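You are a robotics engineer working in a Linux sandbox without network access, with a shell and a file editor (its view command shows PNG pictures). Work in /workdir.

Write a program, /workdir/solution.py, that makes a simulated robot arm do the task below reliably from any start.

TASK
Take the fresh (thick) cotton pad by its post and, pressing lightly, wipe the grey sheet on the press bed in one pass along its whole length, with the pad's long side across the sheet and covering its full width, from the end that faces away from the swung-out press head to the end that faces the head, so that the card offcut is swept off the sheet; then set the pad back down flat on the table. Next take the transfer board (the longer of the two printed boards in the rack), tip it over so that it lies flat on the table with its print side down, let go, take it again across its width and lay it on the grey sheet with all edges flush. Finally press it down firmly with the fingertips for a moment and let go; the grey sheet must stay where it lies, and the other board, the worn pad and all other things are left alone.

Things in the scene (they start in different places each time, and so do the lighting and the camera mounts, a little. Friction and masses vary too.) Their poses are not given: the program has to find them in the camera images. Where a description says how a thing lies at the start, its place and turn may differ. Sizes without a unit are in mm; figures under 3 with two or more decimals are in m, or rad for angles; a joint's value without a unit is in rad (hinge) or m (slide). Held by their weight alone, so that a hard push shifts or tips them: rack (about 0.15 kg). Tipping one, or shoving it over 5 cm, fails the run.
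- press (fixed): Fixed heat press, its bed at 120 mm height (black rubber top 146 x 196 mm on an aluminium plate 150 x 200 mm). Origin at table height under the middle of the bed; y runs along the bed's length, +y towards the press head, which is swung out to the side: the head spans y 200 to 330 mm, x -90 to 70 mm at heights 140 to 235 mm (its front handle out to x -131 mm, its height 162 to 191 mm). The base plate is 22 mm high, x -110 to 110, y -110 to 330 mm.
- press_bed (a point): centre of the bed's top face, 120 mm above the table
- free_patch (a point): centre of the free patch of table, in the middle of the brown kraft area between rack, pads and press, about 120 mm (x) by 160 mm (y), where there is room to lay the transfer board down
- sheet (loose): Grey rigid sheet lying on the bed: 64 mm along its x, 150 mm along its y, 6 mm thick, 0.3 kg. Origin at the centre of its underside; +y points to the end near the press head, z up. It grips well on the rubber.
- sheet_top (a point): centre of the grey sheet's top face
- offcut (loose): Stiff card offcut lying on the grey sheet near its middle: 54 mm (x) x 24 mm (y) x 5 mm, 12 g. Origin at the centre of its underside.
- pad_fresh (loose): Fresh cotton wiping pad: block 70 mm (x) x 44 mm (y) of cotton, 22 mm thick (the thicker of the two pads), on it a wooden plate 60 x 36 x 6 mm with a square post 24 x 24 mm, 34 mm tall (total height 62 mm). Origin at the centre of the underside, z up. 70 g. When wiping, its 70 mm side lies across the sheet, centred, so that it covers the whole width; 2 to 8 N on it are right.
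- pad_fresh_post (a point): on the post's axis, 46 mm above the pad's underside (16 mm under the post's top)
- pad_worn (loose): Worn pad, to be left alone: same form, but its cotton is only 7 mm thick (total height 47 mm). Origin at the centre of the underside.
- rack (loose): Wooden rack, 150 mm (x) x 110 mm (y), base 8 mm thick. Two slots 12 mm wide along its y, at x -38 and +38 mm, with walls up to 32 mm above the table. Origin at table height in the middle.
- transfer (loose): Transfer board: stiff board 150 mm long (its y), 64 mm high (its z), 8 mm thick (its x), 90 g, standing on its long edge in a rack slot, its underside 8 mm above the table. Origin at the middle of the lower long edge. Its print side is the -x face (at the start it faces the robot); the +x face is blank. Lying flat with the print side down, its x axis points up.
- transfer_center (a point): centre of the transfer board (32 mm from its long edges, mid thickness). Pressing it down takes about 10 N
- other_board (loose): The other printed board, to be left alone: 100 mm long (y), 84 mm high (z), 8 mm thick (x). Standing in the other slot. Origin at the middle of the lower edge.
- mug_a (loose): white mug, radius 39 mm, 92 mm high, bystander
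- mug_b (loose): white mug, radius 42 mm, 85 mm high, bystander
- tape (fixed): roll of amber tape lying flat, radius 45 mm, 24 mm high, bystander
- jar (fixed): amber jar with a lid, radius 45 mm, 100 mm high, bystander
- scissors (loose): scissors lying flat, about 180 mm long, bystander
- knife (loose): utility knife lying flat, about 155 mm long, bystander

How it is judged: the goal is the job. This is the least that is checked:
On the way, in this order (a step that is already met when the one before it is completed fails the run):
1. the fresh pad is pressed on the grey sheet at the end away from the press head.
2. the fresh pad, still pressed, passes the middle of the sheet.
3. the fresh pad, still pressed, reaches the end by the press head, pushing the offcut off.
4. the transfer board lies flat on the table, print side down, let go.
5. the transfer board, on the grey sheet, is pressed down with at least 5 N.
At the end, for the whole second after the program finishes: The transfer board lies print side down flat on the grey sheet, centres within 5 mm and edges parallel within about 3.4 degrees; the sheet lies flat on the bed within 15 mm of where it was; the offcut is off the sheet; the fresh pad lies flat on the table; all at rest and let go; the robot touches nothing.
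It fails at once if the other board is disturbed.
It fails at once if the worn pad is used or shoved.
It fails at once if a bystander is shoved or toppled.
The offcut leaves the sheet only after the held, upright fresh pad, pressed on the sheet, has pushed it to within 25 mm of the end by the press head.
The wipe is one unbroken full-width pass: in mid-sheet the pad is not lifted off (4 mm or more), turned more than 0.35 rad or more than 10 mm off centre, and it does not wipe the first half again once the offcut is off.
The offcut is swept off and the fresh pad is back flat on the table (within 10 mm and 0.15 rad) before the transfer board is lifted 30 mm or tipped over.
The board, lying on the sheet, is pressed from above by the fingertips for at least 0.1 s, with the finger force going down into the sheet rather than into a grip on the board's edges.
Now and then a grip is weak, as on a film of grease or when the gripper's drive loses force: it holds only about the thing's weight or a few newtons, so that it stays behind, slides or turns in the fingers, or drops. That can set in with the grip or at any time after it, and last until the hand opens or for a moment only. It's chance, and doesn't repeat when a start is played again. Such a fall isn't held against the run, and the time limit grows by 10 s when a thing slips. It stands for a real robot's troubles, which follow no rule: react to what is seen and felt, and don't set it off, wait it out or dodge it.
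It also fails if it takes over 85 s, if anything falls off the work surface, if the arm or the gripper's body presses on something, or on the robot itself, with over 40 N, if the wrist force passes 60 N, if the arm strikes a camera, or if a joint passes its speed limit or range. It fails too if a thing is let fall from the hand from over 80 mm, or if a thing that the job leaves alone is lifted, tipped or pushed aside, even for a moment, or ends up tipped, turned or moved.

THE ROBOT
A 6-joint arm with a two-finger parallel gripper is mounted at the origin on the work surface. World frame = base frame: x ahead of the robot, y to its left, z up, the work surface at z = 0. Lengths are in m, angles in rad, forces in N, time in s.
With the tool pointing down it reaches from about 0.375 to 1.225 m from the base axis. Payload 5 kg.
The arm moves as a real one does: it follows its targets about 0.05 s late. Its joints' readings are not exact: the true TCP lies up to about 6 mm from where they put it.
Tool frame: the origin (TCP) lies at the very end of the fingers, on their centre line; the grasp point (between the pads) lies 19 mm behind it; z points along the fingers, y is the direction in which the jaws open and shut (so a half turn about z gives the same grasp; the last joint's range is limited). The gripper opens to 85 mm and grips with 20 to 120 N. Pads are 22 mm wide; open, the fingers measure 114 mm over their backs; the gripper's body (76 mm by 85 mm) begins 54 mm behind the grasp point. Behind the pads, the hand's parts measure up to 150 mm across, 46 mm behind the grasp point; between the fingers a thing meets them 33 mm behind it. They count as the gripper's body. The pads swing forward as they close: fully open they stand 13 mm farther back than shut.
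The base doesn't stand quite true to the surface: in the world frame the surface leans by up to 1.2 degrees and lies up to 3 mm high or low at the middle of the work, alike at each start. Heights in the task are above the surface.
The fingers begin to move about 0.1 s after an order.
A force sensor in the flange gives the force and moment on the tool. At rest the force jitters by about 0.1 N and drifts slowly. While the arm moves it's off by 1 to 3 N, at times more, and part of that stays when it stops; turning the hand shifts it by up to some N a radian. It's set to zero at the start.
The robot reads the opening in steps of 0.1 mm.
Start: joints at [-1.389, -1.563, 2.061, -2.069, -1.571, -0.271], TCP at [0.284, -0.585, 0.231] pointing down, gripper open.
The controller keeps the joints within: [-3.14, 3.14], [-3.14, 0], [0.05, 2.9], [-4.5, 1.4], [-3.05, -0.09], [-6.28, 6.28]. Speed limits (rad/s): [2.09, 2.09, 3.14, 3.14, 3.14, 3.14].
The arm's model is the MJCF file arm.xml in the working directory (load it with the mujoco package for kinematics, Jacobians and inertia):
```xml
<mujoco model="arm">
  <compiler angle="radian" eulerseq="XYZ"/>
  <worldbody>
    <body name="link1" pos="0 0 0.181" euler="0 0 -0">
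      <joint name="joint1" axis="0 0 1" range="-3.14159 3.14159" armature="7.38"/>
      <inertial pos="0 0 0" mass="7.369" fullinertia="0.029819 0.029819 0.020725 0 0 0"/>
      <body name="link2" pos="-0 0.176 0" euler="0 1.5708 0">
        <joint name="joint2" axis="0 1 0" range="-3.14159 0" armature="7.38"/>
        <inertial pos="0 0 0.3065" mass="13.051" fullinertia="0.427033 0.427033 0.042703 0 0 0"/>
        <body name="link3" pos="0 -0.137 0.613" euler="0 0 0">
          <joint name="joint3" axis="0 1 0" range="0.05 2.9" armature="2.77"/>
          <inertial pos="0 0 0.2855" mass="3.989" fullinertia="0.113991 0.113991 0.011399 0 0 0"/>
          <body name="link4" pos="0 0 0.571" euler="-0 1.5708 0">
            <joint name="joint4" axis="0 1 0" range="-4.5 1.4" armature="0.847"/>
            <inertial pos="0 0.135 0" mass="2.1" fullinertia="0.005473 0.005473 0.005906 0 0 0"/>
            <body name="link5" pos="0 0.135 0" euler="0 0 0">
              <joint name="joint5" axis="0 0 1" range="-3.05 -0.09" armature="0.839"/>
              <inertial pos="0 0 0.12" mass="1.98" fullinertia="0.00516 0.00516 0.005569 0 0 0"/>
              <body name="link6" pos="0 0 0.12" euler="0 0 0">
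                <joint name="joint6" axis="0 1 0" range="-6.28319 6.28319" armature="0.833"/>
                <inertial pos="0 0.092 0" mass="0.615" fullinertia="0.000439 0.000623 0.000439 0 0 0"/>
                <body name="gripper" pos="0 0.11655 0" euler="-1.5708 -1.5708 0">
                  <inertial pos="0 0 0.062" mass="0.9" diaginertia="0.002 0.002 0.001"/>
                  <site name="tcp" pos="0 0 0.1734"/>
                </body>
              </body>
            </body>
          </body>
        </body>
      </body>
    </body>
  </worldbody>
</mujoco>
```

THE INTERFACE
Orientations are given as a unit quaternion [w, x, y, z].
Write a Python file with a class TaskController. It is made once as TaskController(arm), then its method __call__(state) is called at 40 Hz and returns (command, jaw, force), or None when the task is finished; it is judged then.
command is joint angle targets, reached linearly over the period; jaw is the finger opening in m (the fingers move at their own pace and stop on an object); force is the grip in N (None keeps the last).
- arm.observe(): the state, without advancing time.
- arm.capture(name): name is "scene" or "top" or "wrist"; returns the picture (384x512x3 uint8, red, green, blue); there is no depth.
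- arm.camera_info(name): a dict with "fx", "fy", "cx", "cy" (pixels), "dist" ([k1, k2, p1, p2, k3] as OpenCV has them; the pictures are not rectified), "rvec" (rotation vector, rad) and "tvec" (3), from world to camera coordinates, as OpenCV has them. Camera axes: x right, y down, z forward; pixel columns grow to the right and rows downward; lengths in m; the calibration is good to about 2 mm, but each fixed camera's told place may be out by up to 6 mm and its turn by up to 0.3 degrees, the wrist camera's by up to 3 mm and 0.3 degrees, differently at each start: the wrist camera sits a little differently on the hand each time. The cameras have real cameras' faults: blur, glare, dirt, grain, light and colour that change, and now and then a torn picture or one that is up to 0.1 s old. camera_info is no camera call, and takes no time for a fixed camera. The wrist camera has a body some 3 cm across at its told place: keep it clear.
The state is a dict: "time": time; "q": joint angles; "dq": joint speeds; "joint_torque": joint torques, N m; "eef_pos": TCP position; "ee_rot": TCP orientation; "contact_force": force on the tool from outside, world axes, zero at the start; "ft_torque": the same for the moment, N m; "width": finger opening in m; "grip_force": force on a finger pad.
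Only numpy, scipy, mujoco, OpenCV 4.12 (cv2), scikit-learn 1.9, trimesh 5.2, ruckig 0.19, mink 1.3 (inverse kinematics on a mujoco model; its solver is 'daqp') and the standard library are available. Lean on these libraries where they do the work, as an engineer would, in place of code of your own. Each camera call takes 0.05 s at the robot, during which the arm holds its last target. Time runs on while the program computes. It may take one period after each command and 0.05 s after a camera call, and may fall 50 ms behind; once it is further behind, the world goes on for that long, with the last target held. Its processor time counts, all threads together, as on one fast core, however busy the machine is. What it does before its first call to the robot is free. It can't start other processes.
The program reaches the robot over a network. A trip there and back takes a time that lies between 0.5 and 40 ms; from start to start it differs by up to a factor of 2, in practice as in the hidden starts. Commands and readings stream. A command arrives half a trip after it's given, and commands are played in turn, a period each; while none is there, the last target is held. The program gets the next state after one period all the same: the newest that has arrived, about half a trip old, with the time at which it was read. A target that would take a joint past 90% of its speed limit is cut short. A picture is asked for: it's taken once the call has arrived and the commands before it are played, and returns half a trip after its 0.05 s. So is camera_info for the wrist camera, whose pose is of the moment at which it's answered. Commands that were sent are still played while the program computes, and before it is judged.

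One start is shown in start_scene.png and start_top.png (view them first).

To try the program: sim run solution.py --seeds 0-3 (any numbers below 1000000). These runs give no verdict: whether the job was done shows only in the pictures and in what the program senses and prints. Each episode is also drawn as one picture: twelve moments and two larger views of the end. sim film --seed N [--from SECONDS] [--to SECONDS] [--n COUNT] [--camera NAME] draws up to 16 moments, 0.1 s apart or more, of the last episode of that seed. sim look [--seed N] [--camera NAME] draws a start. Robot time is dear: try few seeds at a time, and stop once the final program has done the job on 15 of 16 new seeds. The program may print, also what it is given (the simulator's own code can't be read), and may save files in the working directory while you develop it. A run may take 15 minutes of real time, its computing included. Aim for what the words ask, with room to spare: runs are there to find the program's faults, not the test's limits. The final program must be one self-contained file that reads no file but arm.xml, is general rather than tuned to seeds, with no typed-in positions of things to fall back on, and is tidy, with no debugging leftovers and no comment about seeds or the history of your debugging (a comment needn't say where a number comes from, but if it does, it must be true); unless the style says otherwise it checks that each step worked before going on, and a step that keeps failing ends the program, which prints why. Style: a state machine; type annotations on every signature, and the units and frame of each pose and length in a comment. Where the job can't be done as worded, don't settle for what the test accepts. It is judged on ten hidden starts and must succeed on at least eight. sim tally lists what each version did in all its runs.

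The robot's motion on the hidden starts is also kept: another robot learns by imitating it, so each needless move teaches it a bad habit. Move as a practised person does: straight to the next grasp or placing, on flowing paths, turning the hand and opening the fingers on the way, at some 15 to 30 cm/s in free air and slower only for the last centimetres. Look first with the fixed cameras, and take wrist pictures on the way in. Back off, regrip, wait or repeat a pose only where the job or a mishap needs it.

View /workdir/start_scene.png

View /workdir/start_top.png

```bash
cd /workdir; ls -la; cat arm.xml; sim --help; sim run --help; sim film --help; sim look --help; nproc; python -V
```

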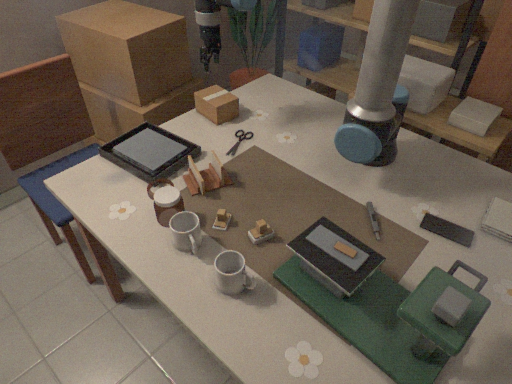

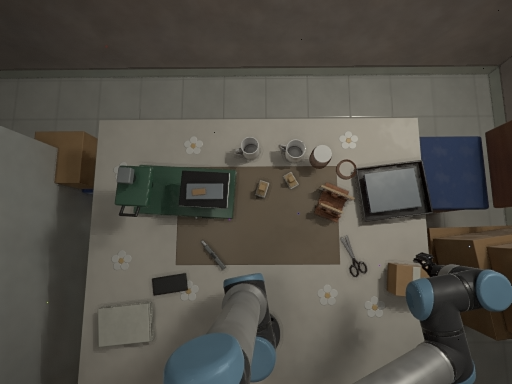

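```text
total 532
drwxr-xr-x  3 agent agent   4096 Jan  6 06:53 .
drwxr-xr-x 23 root  root    4096 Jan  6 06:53 ..
-rw-r--r--  1 agent agent   1916 Jan  1  1970 arm.xml
drwxr-xr-x  2 agent agent   4096 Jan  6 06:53 pics
-rw-r--r--  1 agent agent 340210 Jan  1  1970 start_scene.png
-rw-r--r--  1 agent agent 182997 Jan  1  1970 start_top.png
<mujoco model="arm">
  <compiler angle="radian" eulerseq="XYZ"/>
  <worldbody>
    <body name="link1" pos="0 0 0.181" euler="0 0 -0">
      <joint name="joint1" axis="0 0 1" range="-3.14159 3.14159" armature="7.38"/>
      <inertial pos="0 0 0" mass="7.369" fullinertia="0.029819 0.029819 0.020725 0 0 0"/>
      <body name="link2" pos="-0 0.176 0" euler="0 1.5708 0">
        <joint name="joint2" axis="0 1 0" range="-3.14159 0" armature="7.38"/>
        <inertial pos="0 0 0.3065" mass="13.051" fullinertia="0.427033 0.427033 0.042703 0 0 0"/>
        <body name="link3" pos="0 -0.137 0.613" euler="0 0 0">
          <joint name="joint3" axis="0 1 0" range="0.05 2.9" armature="2.77"/>
          <inertial pos="0 0 0.2855" mass="3.989" fullinertia="0.113991 0.113991 0.011399 0 0 0"/>
          <body name="link4" pos="0 0 0.571" euler="-0 1.5708 0">
            <joint name="joint4" axis="0 1 0" range="-4.5 1.4" armature="0.847"/>
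            <inertial pos="0 0.135 0" mass="2.1" fullinertia="0.005473 0.005473 0.005906 0 0 0"/>
            <body name="link5" pos="0 0.135 0" euler="0 0 0">
              <joint name="joint5" axis="0 0 1" range="-3.05 -0.09" armature="0.839"/>
              <inertial pos="0 0 0.12" mass="1.98" fullinertia="0.00516 0.00516 0.005569 0 0 0"/>
              <body name="link6" pos="0 0 0.12" euler="0 0 0">
                <joint name="joint6" axis="0 1 0" range="-6.28319 6.28319" armature="0.833"/>
                <inertial pos="0 0.092 0" mass="0.615" fullinertia="0.000439 0.000623 0.000439 0 0 0"/>
                <body name="gripper" pos="0 0.11655 0" euler="-1.5708 -1.5708 0">
                  <inertial pos="0 0 0.062" mass="0.9" diaginertia="0.002 0.002 0.001"/>
                  <site name="tcp" pos="0 0 0.1734"/>
                </body>
              </body>
            </body>
          </body>
        </body>
      </body>
    </body>
  </worldbody>
</mujoco>usage: sim [-h] {run,look,film,tally} ...

positional arguments:
  {run,look,film,tally}

options:
  -h, --help            show this help message and exit
usage: sim run [-h] [--seeds SEEDS] [--film] program

positional arguments:
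  program

options:
  -h, --help     show this help message and exit
  --seeds SEEDS
  --film
usage: sim film [-h] [--seed SEED] [--from START] [--to STOP] [--n N]
                [--camera CAMERA]

options:
  -h, --help       show this help message and exit
  --seed SEED
  --from START
  --to STOP
  --n N
  --camera CAMERA
usage: sim look [-h] [--seed SEED] [--camera CAMERA]

options:
  -h, --help       show this help message and exit
  --seed SEED
  --camera CAMERA
4
Python 3.13.15
```

```bash
cd /workdir; mkdir -p dev data; cat > dev/cap.py <<'E'
import numpy as np, pickle, time, os
class TaskController:
    def __init__(s, arm):
        s.arm=arm
        d={}
        for n in ['scene','top','wrist']:
            d[n]=[arm.capture(n) for _ in range(3)]
            d[n+'_info']=arm.camera_info(n)
            print(n,d[n+'_info'])
        d['state']=arm.observe(); print(d['state'])
        k=len([f for f in os.listdir('data') if f.startswith('cap')])
        pickle.dump(d,open(f'data/cap{k}.pkl','wb'))
    def __call__(s,st): return None
E
sim run dev/cap.py --seeds 0-1; ls data pics; sim look --seed 2; sim tally
```

```text
seed 0: ran (2.08 s)
  peaks (forces smoothed over 0.04 s; joint_speed as a share of its limit): {'wrist_N': 0.04, 'joint_speed': 0.0}
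  printed:
    scene {'fx': 370.9653333333333, 'fy': 371.09866666666665, 'cx': 257.036, 'cy': 191.57466666666667, 'dist': array([ 8.700e-03, -5.664e-02, -3.500e-04,  8.000e-05,  3.764e-02]), 'rvec': array([ 1.04691397,  2.44463764, -0.98214198]), 'tvec': array([ 0.43362654, -0.19576326,  1.43428319])}
    top {'fx': 277.776, 'fy': 277.776, 'cx': 269.6546666666666, 'cy': 194.47066666666666, 'dist': array([0., 0., 0., 0., 0.]), 'rvec': array([ 2.13336577, -2.15078994,  0.14062156]), 'tvec': array([-0.07714249,  0.58655862,  1.15678526])}
    wrist {'fx': 313.73600000000005, 'fy': 313.29600000000005, 'cx': 259.036, 'cy': 194.924, 'dist': array([-5.228e-02,  5.812e-02, -8.000e-05,  1.440e-03, -1.937e-02]), 'rvec': array([-0.68046237,  2.96235928,  0.45814543]), 'tvec': array([0.02533378, 0.58063023, 0.57719785])}
    {'time': 0.7667, 'q': array([-1.38899721, -1.56329312,  2.06120195, -2.06880247, -1.57079587,
           -0.27099882]), 'dq': array([ 0.00069689, -0.00137458,  0.00014587,  0.00053637, -0.00265542,
            0.0015742 ]), 'joint_torque': array([-9.41559852e-01, -4.09427033e+01, -4.17171973e+01, -4.09680419e+00,
           -2.28923576e-02,  2.55787416e-02]), 'eef_pos': array([ 0.28436699, -0.58451814,  0.23134092]), 'ee_rot': array([ 3.57514259e-05,  8.47786302e-01, -5.30337991e-01,  3.30052697e-05]), 'contact_force': array([-0.07673027, -0.083045  , -0.0387634 ]), 'ft_torque': array([-0.0065205 ,  0.00215307, -0.00311382]), 'grip_force': 0.0, 'width': 0.085436}
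seed 1: ran (2.15 s)
  peaks (forces smoothed over 0.04 s; joint_speed as a share of its limit): {'wrist_N': 0.04, 'joint_speed': 0.0}
  printed:
    scene {'fx': 370.9653333333333, 'fy': 371.09866666666665, 'cx': 257.036, 'cy': 191.57466666666667, 'dist': array([ 8.700e-03, -5.664e-02, -3.500e-04,  8.000e-05,  3.764e-02]), 'rvec': array([ 1.07967189,  2.41608431, -0.98190183]), 'tvec': array([ 0.41782103, -0.21367398,  1.40873165])}
    top {'fx': 277.776, 'fy': 277.776, 'cx': 269.6546666666666, 'cy': 194.47066666666666, 'dist': array([0., 0., 0., 0., 0.]), 'rvec': array([ 2.11238101, -2.15770411,  0.14485038]), 'tvec': array([-0.05469124,  0.58332592,  1.17499686])}
    wrist {'fx': 313.73600000000005, 'fy': 313.29600000000005, 'cx': 259.036, 'cy': 194.924, 'dist': array([-5.228e-02,  5.812e-02, -8.000e-05,  1.440e-03, -1.937e-02]), 'rvec': array([-0.68046243,  2.96235937,  0.45814562]), 'tvec': array([0.0253307 , 0.58062999, 0.57719721])}
    {'time': 0.8333, 'q': array([-1.38899753, -1.5632995 ,  2.06120065, -2.0688053 , -1.57079716,
           -0.27100671]), 'dq': array([ 0.00103247, -0.0011184 ,  0.00017609,  0.00087007, -0.00037631,
           -0.00050337]), 'joint_torque': array([-9.64443536e-01, -4.09257357e+01, -4.17694501e+01, -4.08891314e+00,
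           -6.19011239e-02, -2.44046216e-02]), 'eef_pos': array([ 0.28436665, -0.58451951,  0.23134606]), 'ee_rot': array([ 4.00600791e-05,  8.47788305e-01, -5.30334788e-01,  3.60752120e-05]), 'contact_force': array([-0.04048146,  0.11030611,  0.13722386]), 'ft_torque': array([-0.00510748, -0.00500962,  0.00230243]), 'grip_force': 0.0, 'width': 0.085436}
2 run
data:
cap0.pkl
cap1.pkl

pics:
picture: /workdir/pics/look_1.png
version 1, dev/cap.py: 2 runs, on seeds 0-1; peak wrist force 0 N, highest fall 0 mm, largest shift of a thing to be left alone 0 mm
The program as it stands hasn't run.
```

```bash
cd /workdir; cat > dev/v.py <<'E'
import pickle,cv2,numpy as np,mujoco
from scipy.spatial.transform import Rotation as R
for k in (0,1):
    d=pickle.load(open(f'data/cap{k}.pkl','rb'))
    for n in ['scene','top','wrist']:
        i=d[n+'_info'];Rm=R.from_rotvec(i['rvec']).as_matrix();C=-Rm.T@i['tvec'];print(n,C,Rm[2])
    s=d['state'];Rt=R.from_quat(s['ee_rot'],scalar_first=True).as_matrix()
    print(Rt.T@(C-s['eef_pos']));print(Rt.T@Rm.T)
    a=cv2.resize(d['scene'][0][120:384,130:512],None,fx=3,fy=3,interpolation=cv2.INTER_CUBIC)
    b=cv2.resize(d['top'][0][120:280,90:400],None,fx=4,fy=4,interpolation=cv2.INTER_CUBIC)
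    cv2.imwrite(f'pics/s{k}.png',a[...,::-1]);cv2.imwrite(f'pics/t{k}.png',b[...,::-1]);cv2.imwrite(f'pics/w{k}.png',d['wrist'][0][...,::-1])
E
python dev/v.py
```

View /workdir/pics/s0.png

View /workdir/pics/t0.png

View /workdir/pics/s1.png

View /workdir/pics/t1.png

View /workdir/pics/w0.png

View /workdir/pics/look_1.png

```text
scene [1.13097781 0.45972899 0.89054026] [-0.51021552 -0.47207672 -0.71890451]
top [ 0.41557461 -0.09498915  1.22736666] [ 0.14216123  0.01091481 -0.98978334]
wrist [ 0.34010391 -0.64394472  0.3749602 ] [-0.13115823  0.27196552 -0.95332695]
[ 0.07783541 -0.02411831 -0.14361259]
[[-1.32917160e-03 -9.53298240e-01 -3.02027646e-01]
 [ 9.99998875e-01 -1.05724739e-03 -1.06380339e-03]
 [ 6.94803957e-04 -3.02028720e-01  9.53298573e-01]]
scene [1.13420577 0.43885009 0.85190593] [-0.52781902 -0.46056317 -0.71364463]
top [ 0.39783123 -0.08470877  1.24837199] [ 0.15114052  0.01448065 -0.98840622]
wrist [ 0.34010091 -0.64394573  0.3749596 ] [-0.13115813  0.27196565 -0.95332693]
[ 0.07783551 -0.0241149  -0.14360619]
[[-1.33673213e-03 -9.53295256e-01 -3.02037032e-01]
 [ 9.99998862e-01 -1.06317868e-03 -1.07009204e-03]
 [ 6.98994333e-04 -3.02038119e-01  9.53295592e-01]]
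```

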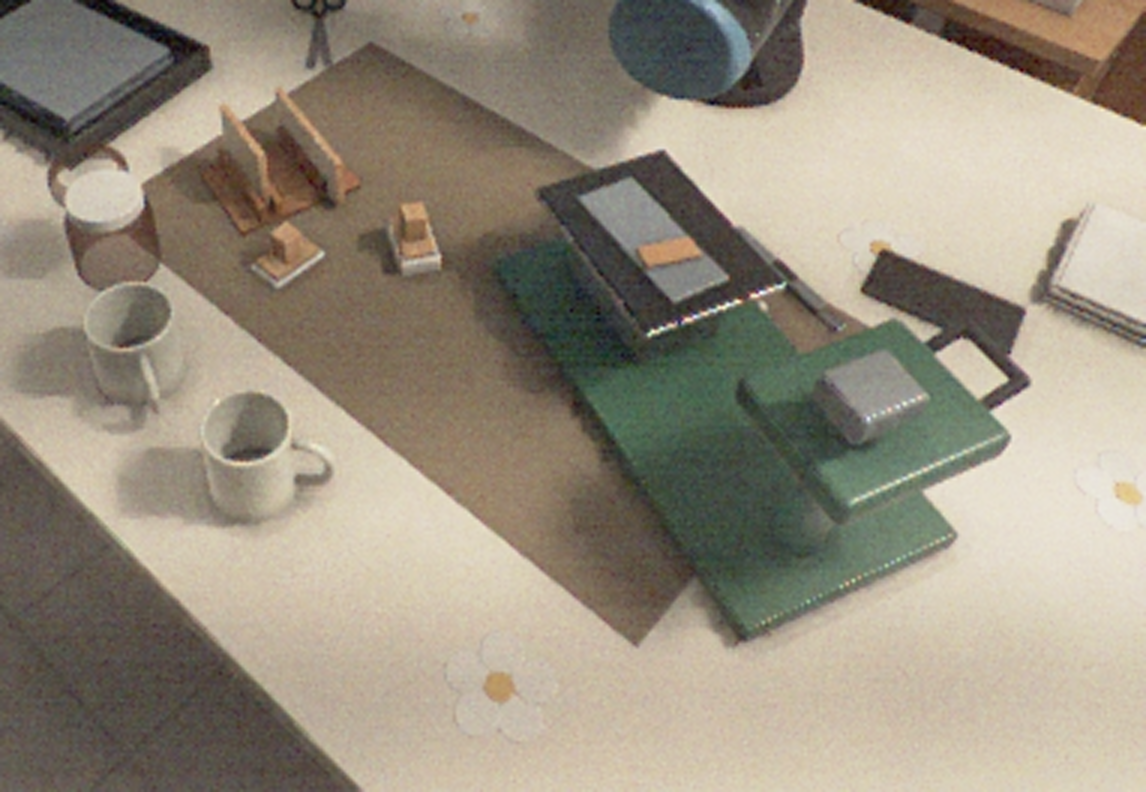

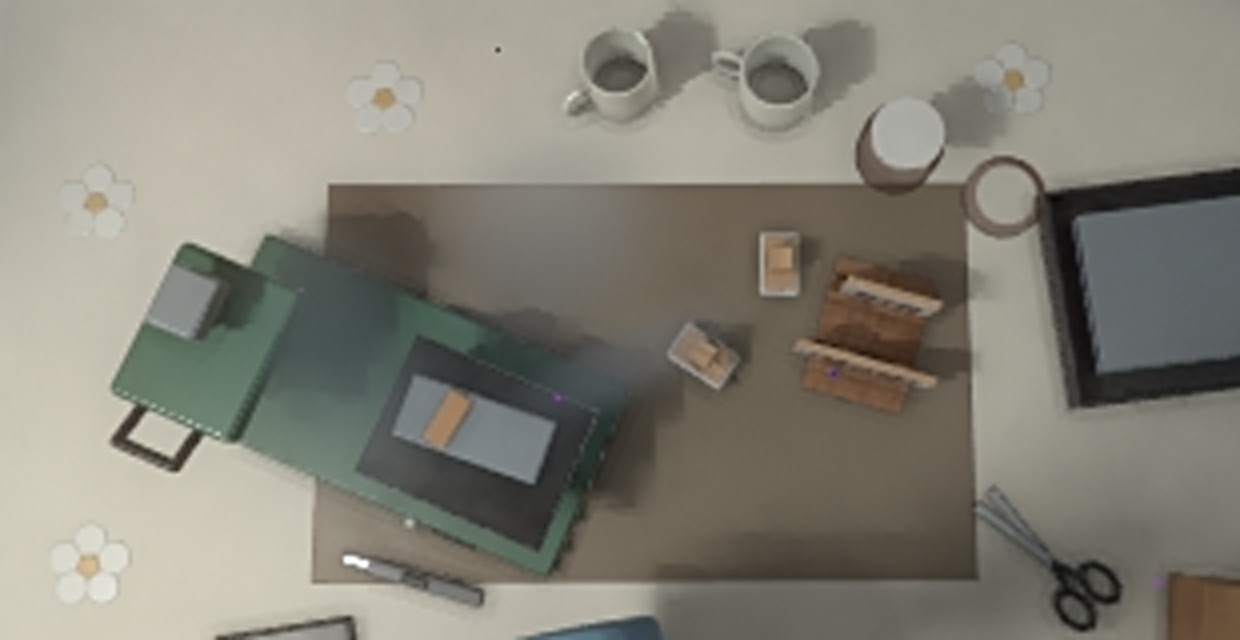

